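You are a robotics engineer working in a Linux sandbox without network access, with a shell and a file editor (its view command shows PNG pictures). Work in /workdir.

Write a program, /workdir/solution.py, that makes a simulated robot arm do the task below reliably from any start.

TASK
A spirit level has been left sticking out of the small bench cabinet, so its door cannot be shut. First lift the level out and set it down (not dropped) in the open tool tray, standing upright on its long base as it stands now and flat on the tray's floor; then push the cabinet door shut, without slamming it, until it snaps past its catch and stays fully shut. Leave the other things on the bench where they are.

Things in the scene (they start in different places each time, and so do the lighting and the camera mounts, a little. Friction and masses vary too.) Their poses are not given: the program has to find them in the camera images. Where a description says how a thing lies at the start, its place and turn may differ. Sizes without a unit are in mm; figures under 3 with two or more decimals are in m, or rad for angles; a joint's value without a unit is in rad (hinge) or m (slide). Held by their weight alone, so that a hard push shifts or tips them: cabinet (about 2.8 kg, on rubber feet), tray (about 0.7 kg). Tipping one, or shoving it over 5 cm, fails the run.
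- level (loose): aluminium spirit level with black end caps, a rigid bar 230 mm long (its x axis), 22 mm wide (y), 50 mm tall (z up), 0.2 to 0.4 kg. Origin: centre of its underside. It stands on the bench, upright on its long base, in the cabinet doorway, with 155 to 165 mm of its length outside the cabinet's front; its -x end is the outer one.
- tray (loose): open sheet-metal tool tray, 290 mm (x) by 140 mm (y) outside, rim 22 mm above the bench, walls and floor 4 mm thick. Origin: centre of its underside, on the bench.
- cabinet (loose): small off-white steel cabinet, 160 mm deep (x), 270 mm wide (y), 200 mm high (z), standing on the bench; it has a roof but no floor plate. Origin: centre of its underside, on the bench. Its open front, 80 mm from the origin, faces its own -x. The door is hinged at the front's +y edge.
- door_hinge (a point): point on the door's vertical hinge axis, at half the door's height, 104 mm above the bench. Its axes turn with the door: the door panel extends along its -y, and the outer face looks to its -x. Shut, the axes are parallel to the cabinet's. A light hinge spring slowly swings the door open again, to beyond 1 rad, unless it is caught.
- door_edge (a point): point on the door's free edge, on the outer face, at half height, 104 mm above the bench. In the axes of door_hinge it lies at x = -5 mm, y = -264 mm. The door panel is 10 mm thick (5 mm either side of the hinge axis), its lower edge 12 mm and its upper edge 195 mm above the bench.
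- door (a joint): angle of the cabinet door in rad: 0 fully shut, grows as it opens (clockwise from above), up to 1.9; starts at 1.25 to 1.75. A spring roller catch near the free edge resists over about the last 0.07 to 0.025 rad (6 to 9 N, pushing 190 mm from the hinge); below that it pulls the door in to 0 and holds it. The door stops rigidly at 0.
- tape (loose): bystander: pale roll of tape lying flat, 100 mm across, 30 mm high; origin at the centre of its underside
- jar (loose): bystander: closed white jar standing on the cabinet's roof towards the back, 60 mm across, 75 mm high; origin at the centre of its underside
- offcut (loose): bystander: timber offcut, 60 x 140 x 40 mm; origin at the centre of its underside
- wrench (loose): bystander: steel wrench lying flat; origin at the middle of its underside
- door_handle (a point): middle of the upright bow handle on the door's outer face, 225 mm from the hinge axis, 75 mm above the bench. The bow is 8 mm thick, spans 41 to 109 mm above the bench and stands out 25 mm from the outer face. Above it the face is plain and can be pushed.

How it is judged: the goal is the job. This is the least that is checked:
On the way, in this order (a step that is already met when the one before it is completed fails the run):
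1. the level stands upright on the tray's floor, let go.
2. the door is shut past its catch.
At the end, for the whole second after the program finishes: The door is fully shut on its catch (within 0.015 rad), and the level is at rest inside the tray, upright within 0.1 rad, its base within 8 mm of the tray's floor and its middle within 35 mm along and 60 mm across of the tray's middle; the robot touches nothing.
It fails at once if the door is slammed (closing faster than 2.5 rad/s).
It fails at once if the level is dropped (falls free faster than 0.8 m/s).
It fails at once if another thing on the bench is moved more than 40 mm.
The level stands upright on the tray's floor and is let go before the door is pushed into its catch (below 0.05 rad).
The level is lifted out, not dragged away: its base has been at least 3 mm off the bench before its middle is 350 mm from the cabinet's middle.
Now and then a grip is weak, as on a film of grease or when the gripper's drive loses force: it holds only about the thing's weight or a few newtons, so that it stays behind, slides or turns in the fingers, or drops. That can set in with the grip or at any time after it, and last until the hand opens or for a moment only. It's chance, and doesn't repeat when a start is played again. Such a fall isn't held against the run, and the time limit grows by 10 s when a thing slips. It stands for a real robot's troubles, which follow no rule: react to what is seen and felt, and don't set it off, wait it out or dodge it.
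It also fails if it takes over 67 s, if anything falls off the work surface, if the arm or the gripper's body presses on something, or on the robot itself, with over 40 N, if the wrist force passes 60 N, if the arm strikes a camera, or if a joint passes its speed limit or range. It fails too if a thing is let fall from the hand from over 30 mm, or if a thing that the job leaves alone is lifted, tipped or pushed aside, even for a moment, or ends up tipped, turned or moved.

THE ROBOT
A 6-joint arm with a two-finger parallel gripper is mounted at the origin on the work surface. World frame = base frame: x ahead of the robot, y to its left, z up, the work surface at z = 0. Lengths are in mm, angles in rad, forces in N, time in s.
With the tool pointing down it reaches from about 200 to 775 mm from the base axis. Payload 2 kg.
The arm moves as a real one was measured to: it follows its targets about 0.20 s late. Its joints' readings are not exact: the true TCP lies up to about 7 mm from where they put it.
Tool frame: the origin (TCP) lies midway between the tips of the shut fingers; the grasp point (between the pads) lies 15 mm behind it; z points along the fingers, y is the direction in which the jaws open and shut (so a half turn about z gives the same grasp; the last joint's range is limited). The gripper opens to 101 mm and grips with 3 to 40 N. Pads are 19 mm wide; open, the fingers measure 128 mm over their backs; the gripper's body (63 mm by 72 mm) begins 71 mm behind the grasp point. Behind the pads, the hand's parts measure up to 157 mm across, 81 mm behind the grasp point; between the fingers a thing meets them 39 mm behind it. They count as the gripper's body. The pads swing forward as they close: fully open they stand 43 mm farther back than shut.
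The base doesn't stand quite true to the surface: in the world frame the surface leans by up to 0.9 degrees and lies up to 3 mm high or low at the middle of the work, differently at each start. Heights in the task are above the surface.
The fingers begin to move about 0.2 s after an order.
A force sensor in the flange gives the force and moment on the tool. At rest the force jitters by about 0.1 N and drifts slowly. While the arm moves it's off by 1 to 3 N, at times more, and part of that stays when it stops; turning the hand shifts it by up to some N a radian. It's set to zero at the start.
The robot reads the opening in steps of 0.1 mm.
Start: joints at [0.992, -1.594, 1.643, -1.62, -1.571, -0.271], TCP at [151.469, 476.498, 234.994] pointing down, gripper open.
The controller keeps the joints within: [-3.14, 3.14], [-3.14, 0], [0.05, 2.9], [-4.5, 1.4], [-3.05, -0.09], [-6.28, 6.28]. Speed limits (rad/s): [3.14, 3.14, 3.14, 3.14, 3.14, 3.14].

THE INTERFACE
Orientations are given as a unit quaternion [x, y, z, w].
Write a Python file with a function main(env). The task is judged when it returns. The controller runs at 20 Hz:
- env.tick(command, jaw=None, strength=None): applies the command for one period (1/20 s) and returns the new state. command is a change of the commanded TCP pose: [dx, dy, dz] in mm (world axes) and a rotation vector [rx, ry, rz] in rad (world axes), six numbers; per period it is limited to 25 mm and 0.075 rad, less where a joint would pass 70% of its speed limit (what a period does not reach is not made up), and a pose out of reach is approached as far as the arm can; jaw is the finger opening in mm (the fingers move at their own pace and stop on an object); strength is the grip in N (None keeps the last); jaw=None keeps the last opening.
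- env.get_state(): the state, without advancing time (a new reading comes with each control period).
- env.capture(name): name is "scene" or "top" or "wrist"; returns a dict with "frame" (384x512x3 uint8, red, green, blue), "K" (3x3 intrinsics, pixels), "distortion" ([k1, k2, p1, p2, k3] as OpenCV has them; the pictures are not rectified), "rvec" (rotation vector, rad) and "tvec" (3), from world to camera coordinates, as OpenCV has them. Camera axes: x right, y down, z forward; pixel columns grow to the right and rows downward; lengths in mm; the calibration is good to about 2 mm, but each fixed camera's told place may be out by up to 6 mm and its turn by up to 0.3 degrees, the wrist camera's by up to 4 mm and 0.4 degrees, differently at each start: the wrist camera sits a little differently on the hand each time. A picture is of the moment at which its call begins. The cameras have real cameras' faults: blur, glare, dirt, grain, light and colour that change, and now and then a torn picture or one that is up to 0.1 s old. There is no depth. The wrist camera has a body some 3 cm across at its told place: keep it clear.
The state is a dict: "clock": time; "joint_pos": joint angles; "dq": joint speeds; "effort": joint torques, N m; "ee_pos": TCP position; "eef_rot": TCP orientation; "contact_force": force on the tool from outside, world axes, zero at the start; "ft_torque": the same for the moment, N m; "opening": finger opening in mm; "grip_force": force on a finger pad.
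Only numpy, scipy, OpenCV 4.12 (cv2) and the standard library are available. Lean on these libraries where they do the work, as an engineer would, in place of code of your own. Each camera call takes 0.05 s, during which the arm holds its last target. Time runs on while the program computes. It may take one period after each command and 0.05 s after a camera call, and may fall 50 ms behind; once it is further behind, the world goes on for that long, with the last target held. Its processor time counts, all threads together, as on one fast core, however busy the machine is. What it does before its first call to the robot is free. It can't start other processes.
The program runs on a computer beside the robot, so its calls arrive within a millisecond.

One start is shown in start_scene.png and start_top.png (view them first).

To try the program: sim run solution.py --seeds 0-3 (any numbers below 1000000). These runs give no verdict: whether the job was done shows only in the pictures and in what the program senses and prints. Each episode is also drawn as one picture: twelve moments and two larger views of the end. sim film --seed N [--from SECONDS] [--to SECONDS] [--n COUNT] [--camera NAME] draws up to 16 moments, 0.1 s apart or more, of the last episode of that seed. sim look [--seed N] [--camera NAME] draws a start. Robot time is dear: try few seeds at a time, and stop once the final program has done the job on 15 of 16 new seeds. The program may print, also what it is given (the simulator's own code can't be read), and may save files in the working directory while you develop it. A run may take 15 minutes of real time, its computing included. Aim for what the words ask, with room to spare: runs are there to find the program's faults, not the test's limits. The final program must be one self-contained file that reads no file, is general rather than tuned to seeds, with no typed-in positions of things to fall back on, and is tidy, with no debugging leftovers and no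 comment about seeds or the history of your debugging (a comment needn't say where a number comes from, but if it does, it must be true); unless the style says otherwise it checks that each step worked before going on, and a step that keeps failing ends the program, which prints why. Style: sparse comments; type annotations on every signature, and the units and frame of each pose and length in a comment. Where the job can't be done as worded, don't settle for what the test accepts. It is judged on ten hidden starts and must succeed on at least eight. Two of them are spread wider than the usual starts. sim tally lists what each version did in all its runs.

View /workdir/start_scene.png

View /workdir/start_top.png

```bash
cd /workdir; ls -la; sim --help; sim run --help; sim look --help; sim film --help; nproc; python3 -c "import cv2,scipy,sys;print(cv2.__version__,scipy.__version__,sys.version)"
```

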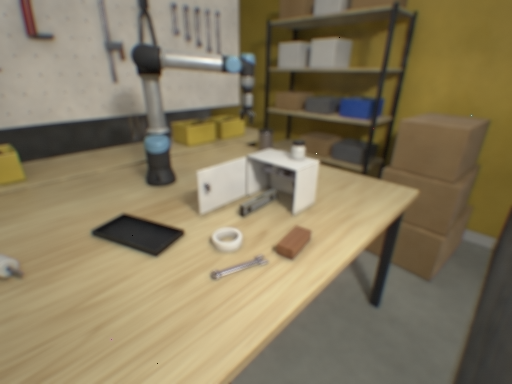

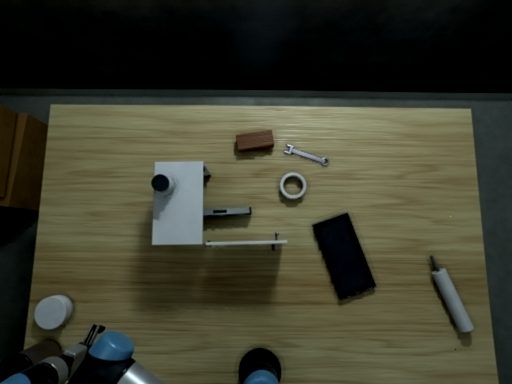

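```text
total 384
drwxr-xr-x  3 agent agent   4096 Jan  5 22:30 .
drwxr-xr-x 23 root  root    4096 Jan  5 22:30 ..
drwxr-xr-x  2 agent agent   4096 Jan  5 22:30 pics
-rw-r--r--  1 agent agent 192757 Jan  1  1970 start_scene.png
-rw-r--r--  1 agent agent 181794 Jan  1  1970 start_top.png
usage: sim [-h] {run,look,film,tally} ...

positional arguments:
  {run,look,film,tally}

options:
  -h, --help            show this help message and exit
usage: sim run [-h] [--seeds SEEDS] [--film] program

positional arguments:
  program

options:
  -h, --help     show this help message and exit
  --seeds SEEDS
  --film
usage: sim look [-h] [--seed SEED] [--camera CAMERA]

options:
  -h, --help       show this help message and exit
  --seed SEED
  --camera CAMERA
usage: sim film [-h] [--seed SEED] [--from START] [--to STOP] [--n N]
                [--camera CAMERA]

options:
  -h, --help       show this help message and exit
  --seed SEED
  --from START
  --to STOP
  --n N
  --camera CAMERA
4
4.12.0 1.16.1 3.13.15 (main, Aug  5 2026, 12:25:43) [GCC 15.3.0]
```

```bash
cd /workdir; for s in 0 1 2 3 4 5 6 7; do sim look --seed $s --camera top; done; sim look --seed 0 --camera wrist; sim look --seed 1; ls pics; sim tally
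```

```text
picture: /workdir/pics/look_1.png
picture: /workdir/pics/look_2.png
picture: /workdir/pics/look_3.png
picture: /workdir/pics/look_4.png
picture: /workdir/pics/look_5.png
picture: /workdir/pics/look_6.png
picture: /workdir/pics/look_7.png
picture: /workdir/pics/look_8.png
picture: /workdir/pics/look_9.png
picture: /workdir/pics/look_10.png
look_1.png
look_10.png
look_2.png
look_3.png
look_4.png
look_5.png
look_6.png
look_7.png
look_8.png
look_9.png
no runs yet
```

```bash
cd /workdir; python3 -c "
import cv2,numpy as np
I=[cv2.imread(f'pics/look_{i}.png') for i in range(1,11)]
print([i.shape for i in I])
I=[cv2.resize(i,(512,384)) for i in I]+[np.zeros((384,512,3),np.uint8)]*2
cv2.imwrite('m.png',np.vstack([np.hstack(I[i:i+3]) for i in range(0,12,3)]))"
```

View /workdir/m.png

```text
[(384, 512, 3), (384, 512, 3), (384, 512, 3), (384, 512, 3), (384, 512, 3), (384, 512, 3), (384, 512, 3), (384, 512, 3), (384, 512, 3), (384, 512, 3)]
```

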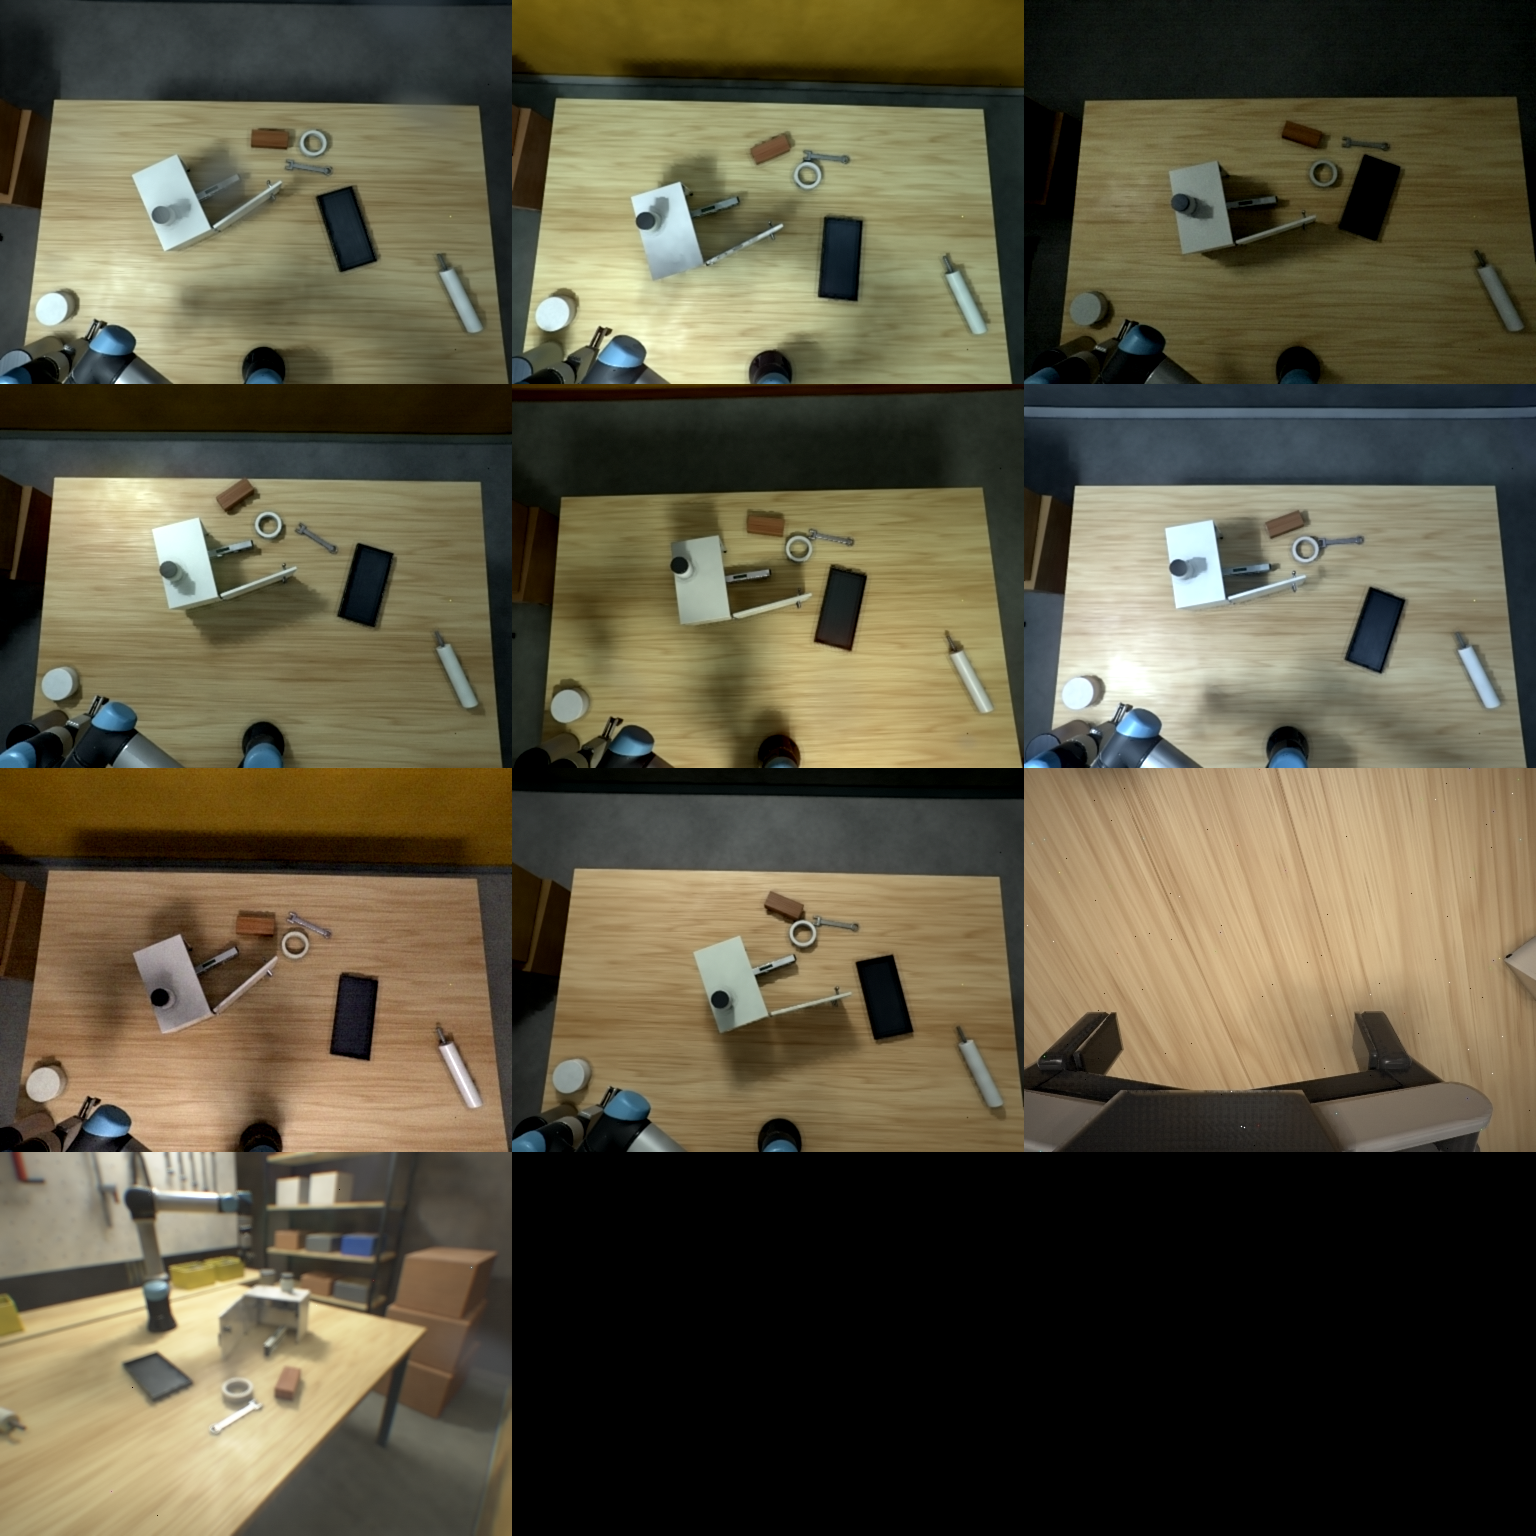

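```bash
cd /workdir; mkdir -p data; cat > probe.py <<'E'
import numpy as np, pickle, time, cv2
from scipy.spatial.transform import Rotation as R
def main(env):
    out=[]
    def cap(n):
        s=env.get_state(); c=env.capture(n); c=dict(c); c['name']=n; c['state']=s; out.append(c); return c
    for n in ['top','top','top','scene','scene','scene','wrist']:
        c=cap(n)
        Rm=cv2.Rodrigues(np.array(c['rvec'],float))[0]; p=-Rm.T@np.array(c['tvec'])
        print(n,np.round(c['K'],1).tolist(),c['distortion'],p.round(1),Rm.round(3).tolist())
    s=env.get_state(); print(s)
    Rt=R.from_quat(s['eef_rot']).as_matrix(); print(Rt.round(3)); print('cam in tool',Rt.T@(p-s['ee_pos']),(Rt.T@Rm.T).round(3))
    pickle.dump(out,open(f'data/p0_{time.time_ns()}.pkl','wb'))
E
sim run probe.py --seeds 0; ls data
```

```text
seed 0: ran (1.65 s)
  peaks (forces smoothed over 0.04 s; joint_speed as a share of its limit): {'wrist_N': 0.01, 'joint_speed': 0.0}
  printed:
    top [[341.3, 0.0, 255.5], [0.0, 341.3, 191.5], [0.0, 0.0, 1.0]] [-0.05  0.06  0.    0.    0.  ] [ 426.4   23.  1279.6] [[0.011, -1.0, -0.008], [-0.987, -0.01, -0.159], [0.159, 0.01, -0.987]]
    top [[341.3, 0.0, 255.5], [0.0, 341.3, 191.5], [0.0, 0.0, 1.0]] [-0.05  0.06  0.    0.    0.  ] [ 426.4   23.  1279.6] [[0.011, -1.0, -0.008], [-0.987, -0.01, -0.159], [0.159, 0.01, -0.987]]
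    top [[341.3, 0.0, 255.5], [0.0, 341.3, 191.5], [0.0, 0.0, 1.0]] [-0.05  0.06  0.    0.    0.  ] [ 426.4   23.  1279.6] [[0.011, -1.0, -0.008], [-0.987, -0.01, -0.159], [0.159, 0.01, -0.987]]
    scene [[271.2, 0.0, 253.1], [0.0, 270.5, 185.9], [0.0, 0.0, 1.0]] [ 0.057 -0.05   0.     0.     0.   ] [1259.  -633.3  534.9] [[0.707, 0.707, 0.011], [0.286, -0.272, -0.919], [-0.647, 0.653, -0.395]]
    scene [[271.2, 0.0, 253.1], [0.0, 270.5, 185.9], [0.0, 0.0, 1.0]] [ 0.057 -0.05   0.     0.     0.   ] [1259.  -633.3  534.9] [[0.707, 0.707, 0.011], [0.286, -0.272, -0.919], [-0.647, 0.653, -0.395]]
    scene [[271.2, 0.0, 253.1], [0.0, 270.5, 185.9], [0.0, 0.0, 1.0]] [ 0.057 -0.05   0.     0.     0.   ] [1259.  -633.3  534.9] [[0.707, 0.707, 0.011], [0.286, -0.272, -0.919], [-0.647, 0.653, -0.395]]
    wrist [[347.0, 0.0, 258.3], [0.0, 346.6, 191.6], [0.0, 0.0, 1.0]] [-5.458e-02  6.029e-02  8.000e-05  9.400e-04 -1.958e-02] [196.8 546.2 408.7] [[0.953, -0.303, -0.0], [-0.283, -0.89, 0.358], [-0.109, -0.341, -0.934]]
    {'clock': 0.35, 'joint_pos': array([ 0.991704, -1.5939  ,  1.6434  , -1.620312, -1.5708  , -0.271308]), 'dq': array([ 0.00044199, -0.0009782 ,  0.00089219,  0.00055732, -0.00041672,
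           -0.00040283]), 'effort': array([-4.26994757e-03, -2.18548950e+01, -2.24754642e+01, -2.36699863e+00,
           -3.27484982e-03,  4.57835675e-04]), 'ee_pos': array([151.46948927, 476.50203763, 234.99506736]), 'eef_rot': array([ 8.07139340e-01,  5.90360979e-01,  7.98103277e-06, -1.04334293e-06]), 'contact_force': array([0.12107888, 0.25675561, 0.06336194]), 'ft_torque': array([0.00311861, 0.00547666, 0.00068307]), 'grip_force': 0.0, 'opening': 100.815}
    [[ 0.303  0.953  0.   ]
     [ 0.953 -0.303  0.   ]
     [ 0.     0.    -1.   ]]
    cam in tool [  80.15664465   22.05196644 -173.67203108] [[-0.    -0.934 -0.358]
     [ 1.    -0.    -0.001]
     [ 0.    -0.358  0.934]]
1 run
p0_1799188275307562938.pkl
```

```bash
cd /workdir; for s in $(seq 8 31); do sim look --seed $s --camera top >/dev/null; done; python3 -c "
import cv2,numpy as np
I=[cv2.imread(f'pics/look_{i}.png')[80:330,100:440] for i in range(11,35)]
cv2.imwrite('m.png',np.vstack([np.hstack(I[i:i+4]) for i in range(0,24,4)]))"; ls pics | tail -3
```

View /workdir/m.png

```text
look_7.png
look_8.png
look_9.png
```

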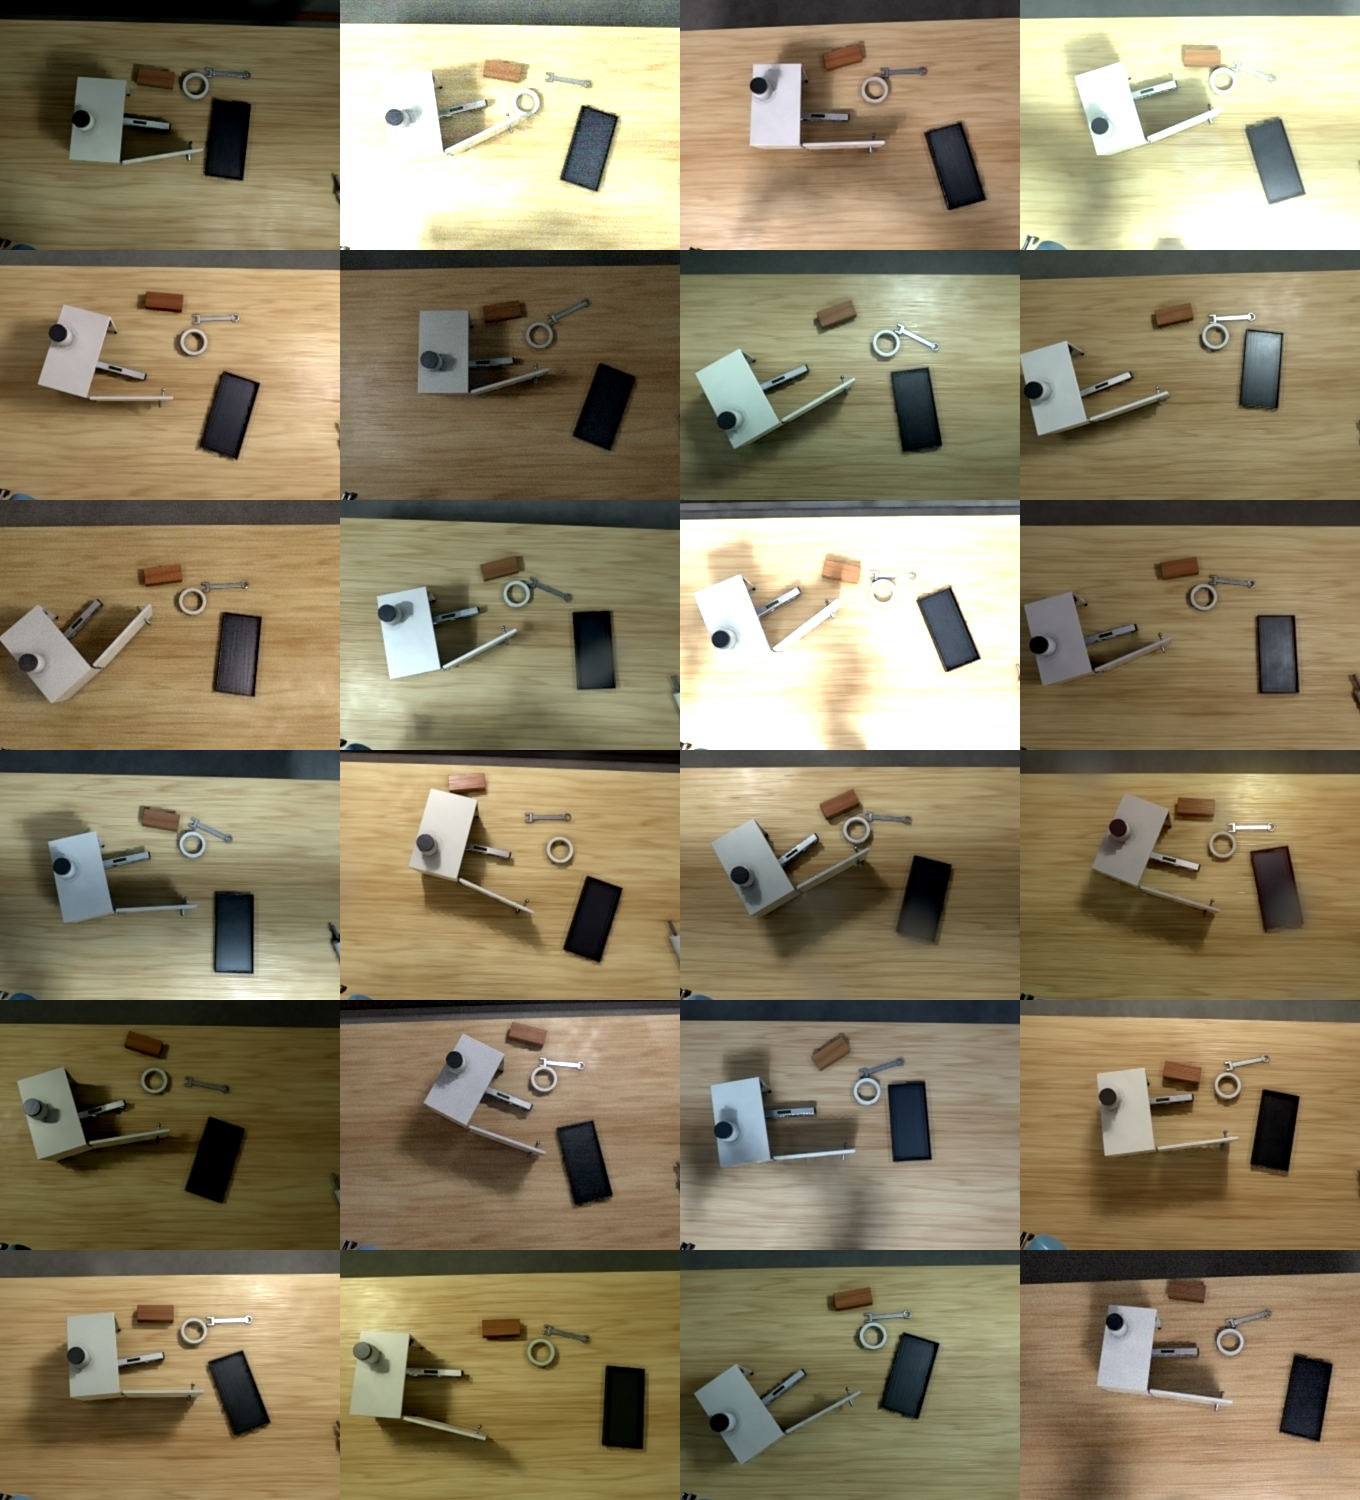

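```bash
cd /workdir; rm data/*; cat > probe.py <<'E'
import numpy as np, pickle, time, cv2
from scipy.spatial.transform import Rotation as R
def main(env):
    out=[]
    def cap(n):
        s=env.get_state(); c=env.capture(n); c=dict(c); c['name']=n; c['state']=s; out.append(c); return c
    for n in ['top','scene']*3+['wrist']: cap(n)
    s=env.get_state(); cur=[np.array(s['ee_pos']),np.radians(72.36)]
    def go(p,yaw,T,jaw=None):
        n=int(T*20); p=np.array(p,float); u=np.linspace(0,1,n+1); u=np.diff(u*u*(3-2*u))
        for d in u: env.tick(list((p-cur[0])*d)+[0,0,(yaw-cur[1])*d],jaw=jaw)
        cur[:]=[p,yaw]
    def wait(n,jaw=None):
        for i in range(n): env.tick([0]*6,jaw=jaw)
    go([170,470,400],np.radians(50),0.8)
    go([500,100,400],-np.pi/2,2.6,50); wait(10); cap('wrist');cap('wrist');cap('wrist');cap('scene');cap('top')
    print(env.get_state())
    go([520,0,270],-np.pi/2,0.8,0); wait(10); cap('wrist');cap('wrist');cap('wrist');cap('scene');cap('top')
    pickle.dump(out,open(f'data/last.pkl','wb'))
E
for s in 0 6 9 13 16 18 21 23; do sim run probe.py --seeds $s | head -$((s==0?9:2)); mv data/last.pkl data/a$s.pkl; done
python3 -c "
import cv2,numpy as np,pickle
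for k,ss in enumerate([[0,6,9,13],[16,18,21,23]]):
  rows=[]
  for s in ss:
    d=pickle.load(open(f'data/a{s}.pkl','rb')); rows.append(np.hstack([d[i]['frame'][...,::-1] for i in (1,7,12)]))
  cv2.imwrite(f'm{k}.png',np.vstack(rows))"
```

View /workdir/m0.png

View /workdir/m1.png

```text
seed 0: ran (7.35 s)
  peaks (forces smoothed over 0.04 s; joint_speed as a share of its limit): {'wrist_N': 1.06, 'joint_speed': 0.28}
  printed:
    {'clock': 4.5, 'joint_pos': array([-0.068508, -1.50402 ,  1.121172, -1.18794 , -1.570788,  1.50216 ]), 'dq': array([ 0.00056895,  0.00155079,  0.00034718, -0.00077118,  0.00054087,
            0.00046436]), 'effort': array([-2.05757131e-01, -2.41530970e+01, -2.11172068e+01, -2.38685333e+00,
           -1.05058720e-02, -3.81455350e-03]), 'ee_pos': array([499.99606016, 100.0104347 , 399.99197434]), 'eef_rot': array([ 7.07152150e-01, -7.07061409e-01, -5.87409561e-06, -4.03431974e-07]), 'contact_force': array([ -0.8092909 , -19.5611787 ,  -0.19287948]), 'ft_torque': array([-0.68076631,  0.03048708, -0.17393112]), 'grip_force': 0.0, 'opening': 50.050000000000004}
seed 0 drawn, picture: /workdir/pics/film_2_0.png
1 run
seed 6: ran (7.35 s)
  peaks (forces smoothed over 0.04 s; joint_speed as a share of its limit): {'wrist_N': 1.07, 'joint_speed': 0.28}
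seed 9: ran (7.35 s)
  peaks (forces smoothed over 0.04 s; joint_speed as a share of its limit): {'wrist_N': 1.07, 'joint_speed': 0.28}
seed 13: ran (7.35 s)
  peaks (forces smoothed over 0.04 s; joint_speed as a share of its limit): {'wrist_N': 1.07, 'joint_speed': 0.28}
seed 16: ran (7.35 s)
  peaks (forces smoothed over 0.04 s; joint_speed as a share of its limit): {'wrist_N': 1.07, 'joint_speed': 0.28}
seed 18: ran (7.35 s)
  peaks (forces smoothed over 0.04 s; joint_speed as a share of its limit): {'wrist_N': 1.07, 'joint_speed': 0.28}
seed 21: ran (7.35 s)
  peaks (forces smoothed over 0.04 s; joint_speed as a share of its limit): {'wrist_N': 1.07, 'joint_speed': 0.28}
seed 23: ran (7.35 s)
  peaks (forces smoothed over 0.04 s; joint_speed as a share of its limit): {'wrist_N': 1.07, 'joint_speed': 0.28}
```

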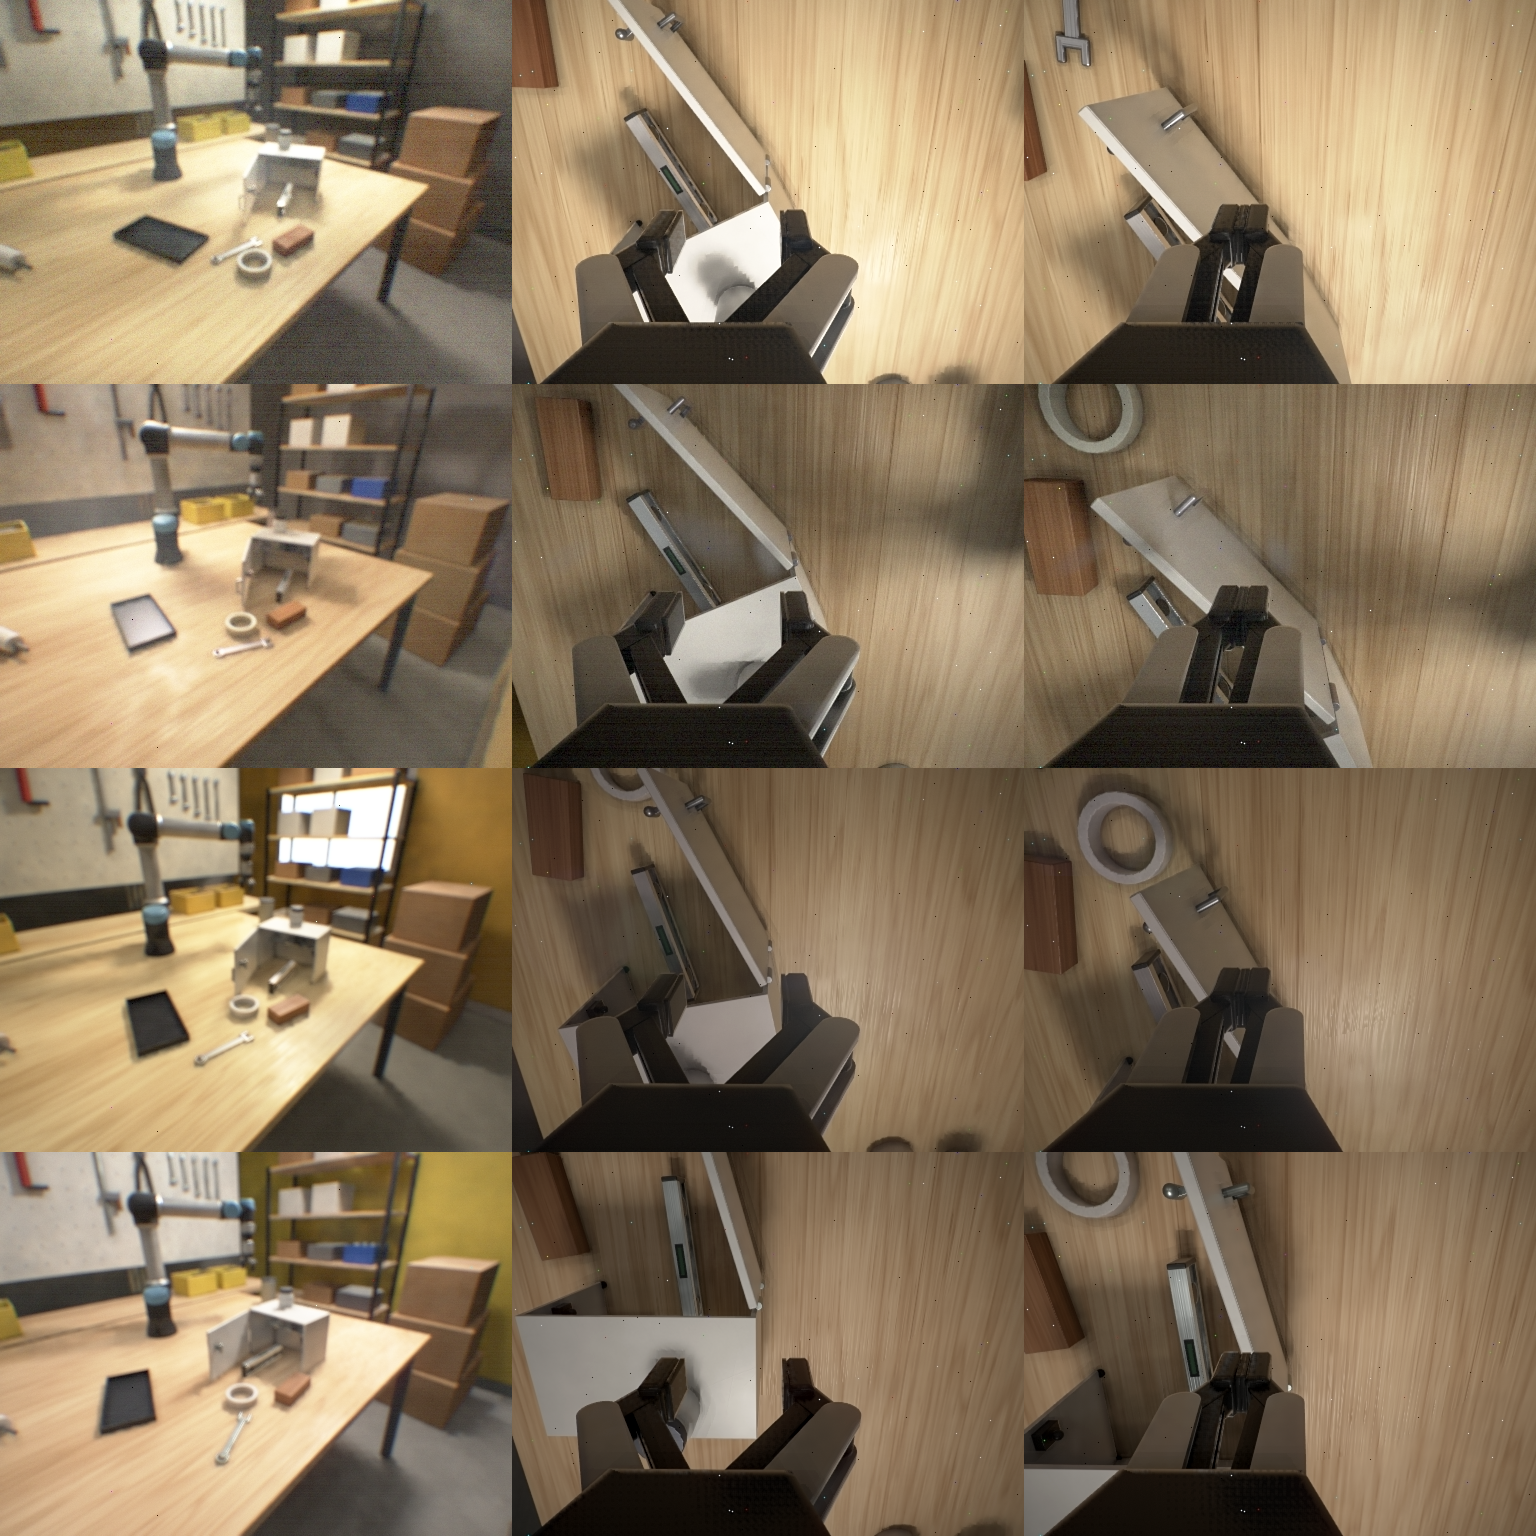

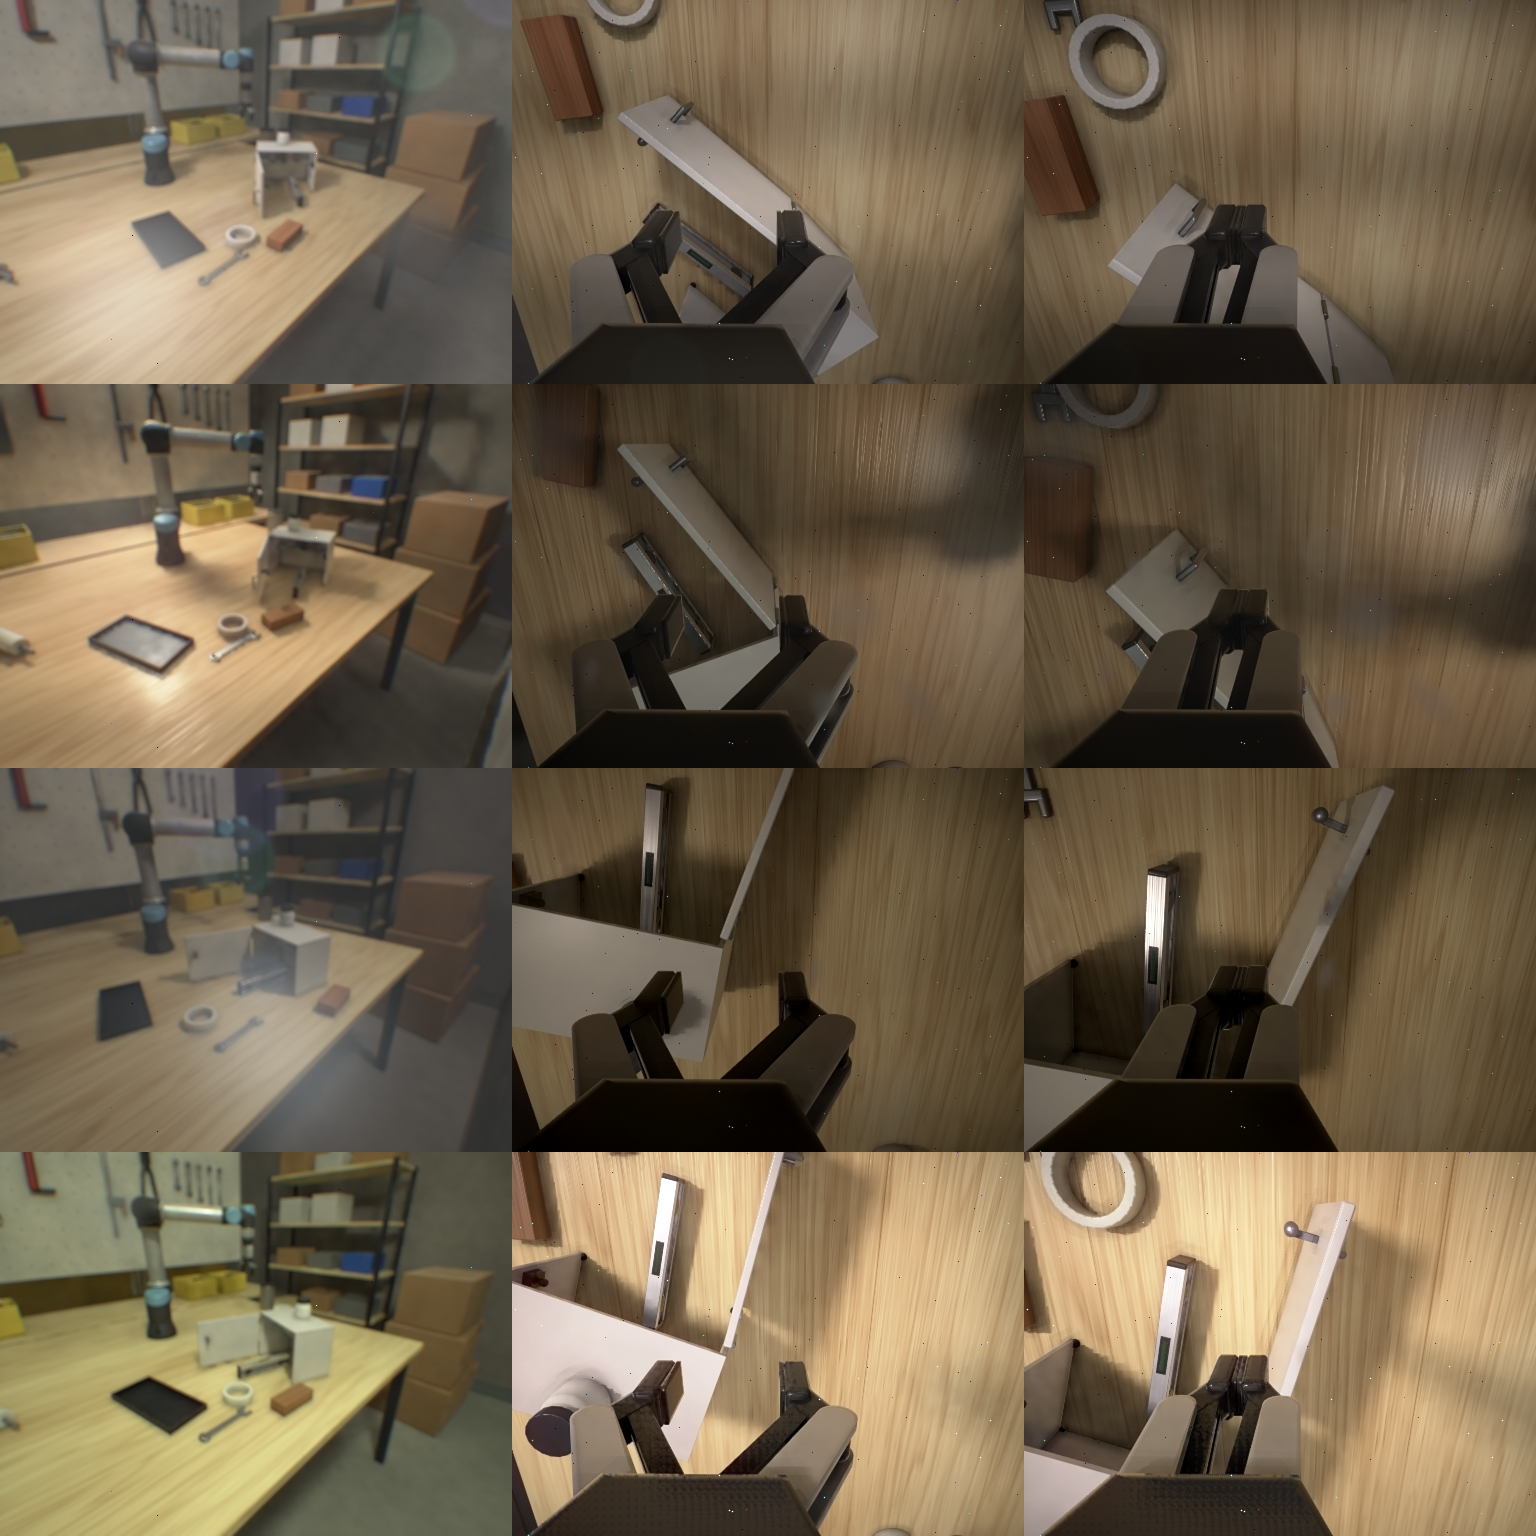

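```bash
cd /workdir; cat > t0.py <<'E'
import cv2,numpy as np,pickle
from scipy.spatial.transform import Rotation as R
L=lambda s:pickle.load(open(f'data/a{s}.pkl','rb'))
def fk(q):
    d=[162.5,0,0,133.3,99.7,99.6];a=[0,-425,-392.2,0,0,0];al=[np.pi/2,0,0,np.pi/2,-np.pi/2,0];T=np.diag([-1,-1,1,1.])
    for i in range(6):
        c,s,ca,sa=np.cos(q[i]),np.sin(q[i]),np.cos(al[i]),np.sin(al[i]);T=T@np.array([[c,-s*ca,s*sa,a[i]*c],[s,c*ca,-c*sa,a[i]*s],[0,sa,ca,d[i]],[0,0,0,1]])
    return T
T=[]
for s in [0,6,9,13,16,18,21,23]:
    d=L(s)
    for i in (6,7,12):
        c=d[i];st=c['state'];Rm=cv2.Rodrigues(c['rvec'])[0];p=-Rm.T@c['tvec'];Rt=R.from_quat(st['eef_rot']).as_matrix()
        print(s,(Rt.T@(p-st['ee_pos'])).round(1),R.from_matrix(Rt.T@Rm.T).as_euler('xyz',degrees=True).round(2),(fk(st['joint_pos'])[:3,3]-st['ee_pos']).round(1),st['contact_force'].round(1),st['opening'])
    uv=cv2.projectPoints(np.array([st['ee_pos']+Rt@[9.5,0,0]]),c['rvec'],c['tvec'],c['K'],c['distortion'])[0].ravel()
    im=cv2.resize((255*(c['frame'][170:270,170:270,::-1]/255.)**.6).astype(np.uint8),None,fx=4,fy=4,interpolation=cv2.INTER_CUBIC);cv2.circle(im,tuple(((uv-170+.5)*4).astype(int).tolist()),3,(0,0,255),-1);T.append(im)
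z=lambda s,i,x,y,w:cv2.resize(L(s)[i]['frame'][y:y+w,x:x+w,::-1],(800,800),interpolation=cv2.INTER_CUBIC)
cv2.imwrite('m.png',np.vstack([np.hstack(T[:4]),np.hstack(T[4:]),np.hstack([z(23,12,60,30,290),z(6,7,90,0,240)])]))
E
python3 t0.py
```

View /workdir/m.png

```text
0 [  80.2   22.  -173.7] [-2.099e+01 -3.000e-02  9.002e+01] [  0.5  -0.5 233.4] [-0.1  0.  -0.1] 100.815
0 [  80.2   22.  -173.7] [-2.099e+01 -3.000e-02  9.002e+01] [-2.000e-01 -7.000e-01  2.335e+02] [ -0.9 -19.5  -0. ] 50.050000000000004
0 [  80.2   22.  -173.7] [-2.099e+01 -3.000e-02  9.002e+01] [ -0.3  -0.7 233.4] [ -0.8 -19.8  -0. ] -0.0
6 [  80.2   22.1 -173.7] [-2.099e+01 -3.000e-02  9.002e+01] [  0.5  -0.5 233.4] [-0.3 -0.5 -0. ] 100.815
6 [  80.2   22.  -173.7] [-2.099e+01 -3.000e-02  9.002e+01] [-2.000e-01 -7.000e-01  2.335e+02] [ -3.1 -11.1  -0. ] 50.050000000000004
6 [  80.2   22.  -173.7] [-2.099e+01 -3.000e-02  9.002e+01] [ -0.3  -0.7 233.4] [ -3.3 -11.3   0.2] -0.0
9 [  80.2   22.1 -173.7] [-2.099e+01 -3.000e-02  9.002e+01] [  0.5  -0.5 233.4] [0.2 0.1 0.2] 100.815
9 [  80.2   22.  -173.7] [-2.099e+01 -3.000e-02  9.002e+01] [-2.000e-01 -7.000e-01  2.335e+02] [-8.5  1.4 -0.6] 50.050000000000004
9 [  80.2   22.1 -173.7] [-2.099e+01 -3.000e-02  9.002e+01] [ -0.3  -0.7 233.4] [-7.8  1.2 -0.1] -0.0
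13 [  80.2   22.  -173.7] [-2.099e+01 -3.000e-02  9.002e+01] [  0.5  -0.5 233.4] [-0.   0.3 -0.1] 100.815
13 [  80.2   22.  -173.7] [-2.099e+01 -3.000e-02  9.002e+01] [-2.000e-01 -7.000e-01  2.335e+02] [8.1 0.9 0.2] 50.050000000000004
13 [  80.2   22.  -173.7] [-2.099e+01 -3.000e-02  9.002e+01] [ -0.3  -0.7 233.4] [8.7 0.7 0.6] -0.0
16 [  80.2   22.1 -173.7] [-2.099e+01 -3.000e-02  9.002e+01] [  0.5  -0.5 233.4] [ 0.2 -0.3 -0.1] 100.815
16 [  80.2   22.  -173.7] [-2.099e+01 -3.000e-02  9.002e+01] [-2.000e-01 -7.000e-01  2.335e+02] [-2.5 10.1 -0.3] 50.050000000000004
16 [  80.2   22.  -173.7] [-2.099e+01 -3.000e-02  9.002e+01] [ -0.3  -0.7 233.4] [-2.3 10.   0.4] -0.0
18 [  80.2   22.  -173.7] [-2.099e+01 -3.000e-02  9.002e+01] [  0.5  -0.5 233.4] [-0.3 -0.2 -0. ] 100.815
18 [  80.2   22.1 -173.7] [-2.099e+01 -3.000e-02  9.002e+01] [-2.000e-01 -7.000e-01  2.335e+02] [ 6.4 -2.5 -0.4] 50.050000000000004
18 [  80.2   22.1 -173.7] [-2.099e+01 -3.000e-02  9.002e+01] [ -0.3  -0.7 233.4] [ 6.7 -2.1 -0.2] -0.0
21 [  80.2   22.1 -173.7] [-2.099e+01 -3.000e-02  9.002e+01] [  0.5  -0.5 233.4] [-0.2  0.  -0. ] 100.815
21 [  80.2   22.  -173.7] [-2.099e+01 -3.000e-02  9.002e+01] [-2.000e-01 -7.000e-01  2.335e+02] [-3.1 -2.2  0.5] 50.050000000000004
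21 [  80.2   22.  -173.7] [-2.099e+01 -3.000e-02  9.002e+01] [ -0.3  -0.7 233.4] [-2.6 -2.2  0.3] -0.0
23 [  80.2   22.1 -173.7] [-2.099e+01 -3.000e-02  9.002e+01] [  0.5  -0.5 233.4] [ 0.1 -0.1  0.2] 100.815
23 [  80.2   22.  -173.7] [-2.099e+01 -3.000e-02  9.002e+01] [-2.000e-01 -7.000e-01  2.335e+02] [-14.2  -5.5   0.4] 50.050000000000004
23 [  80.2   22.1 -173.7] [-2.099e+01 -3.000e-02  9.002e+01] [ -0.3  -0.7 233.4] [-14.3  -5.5   0.3] -0.0
```

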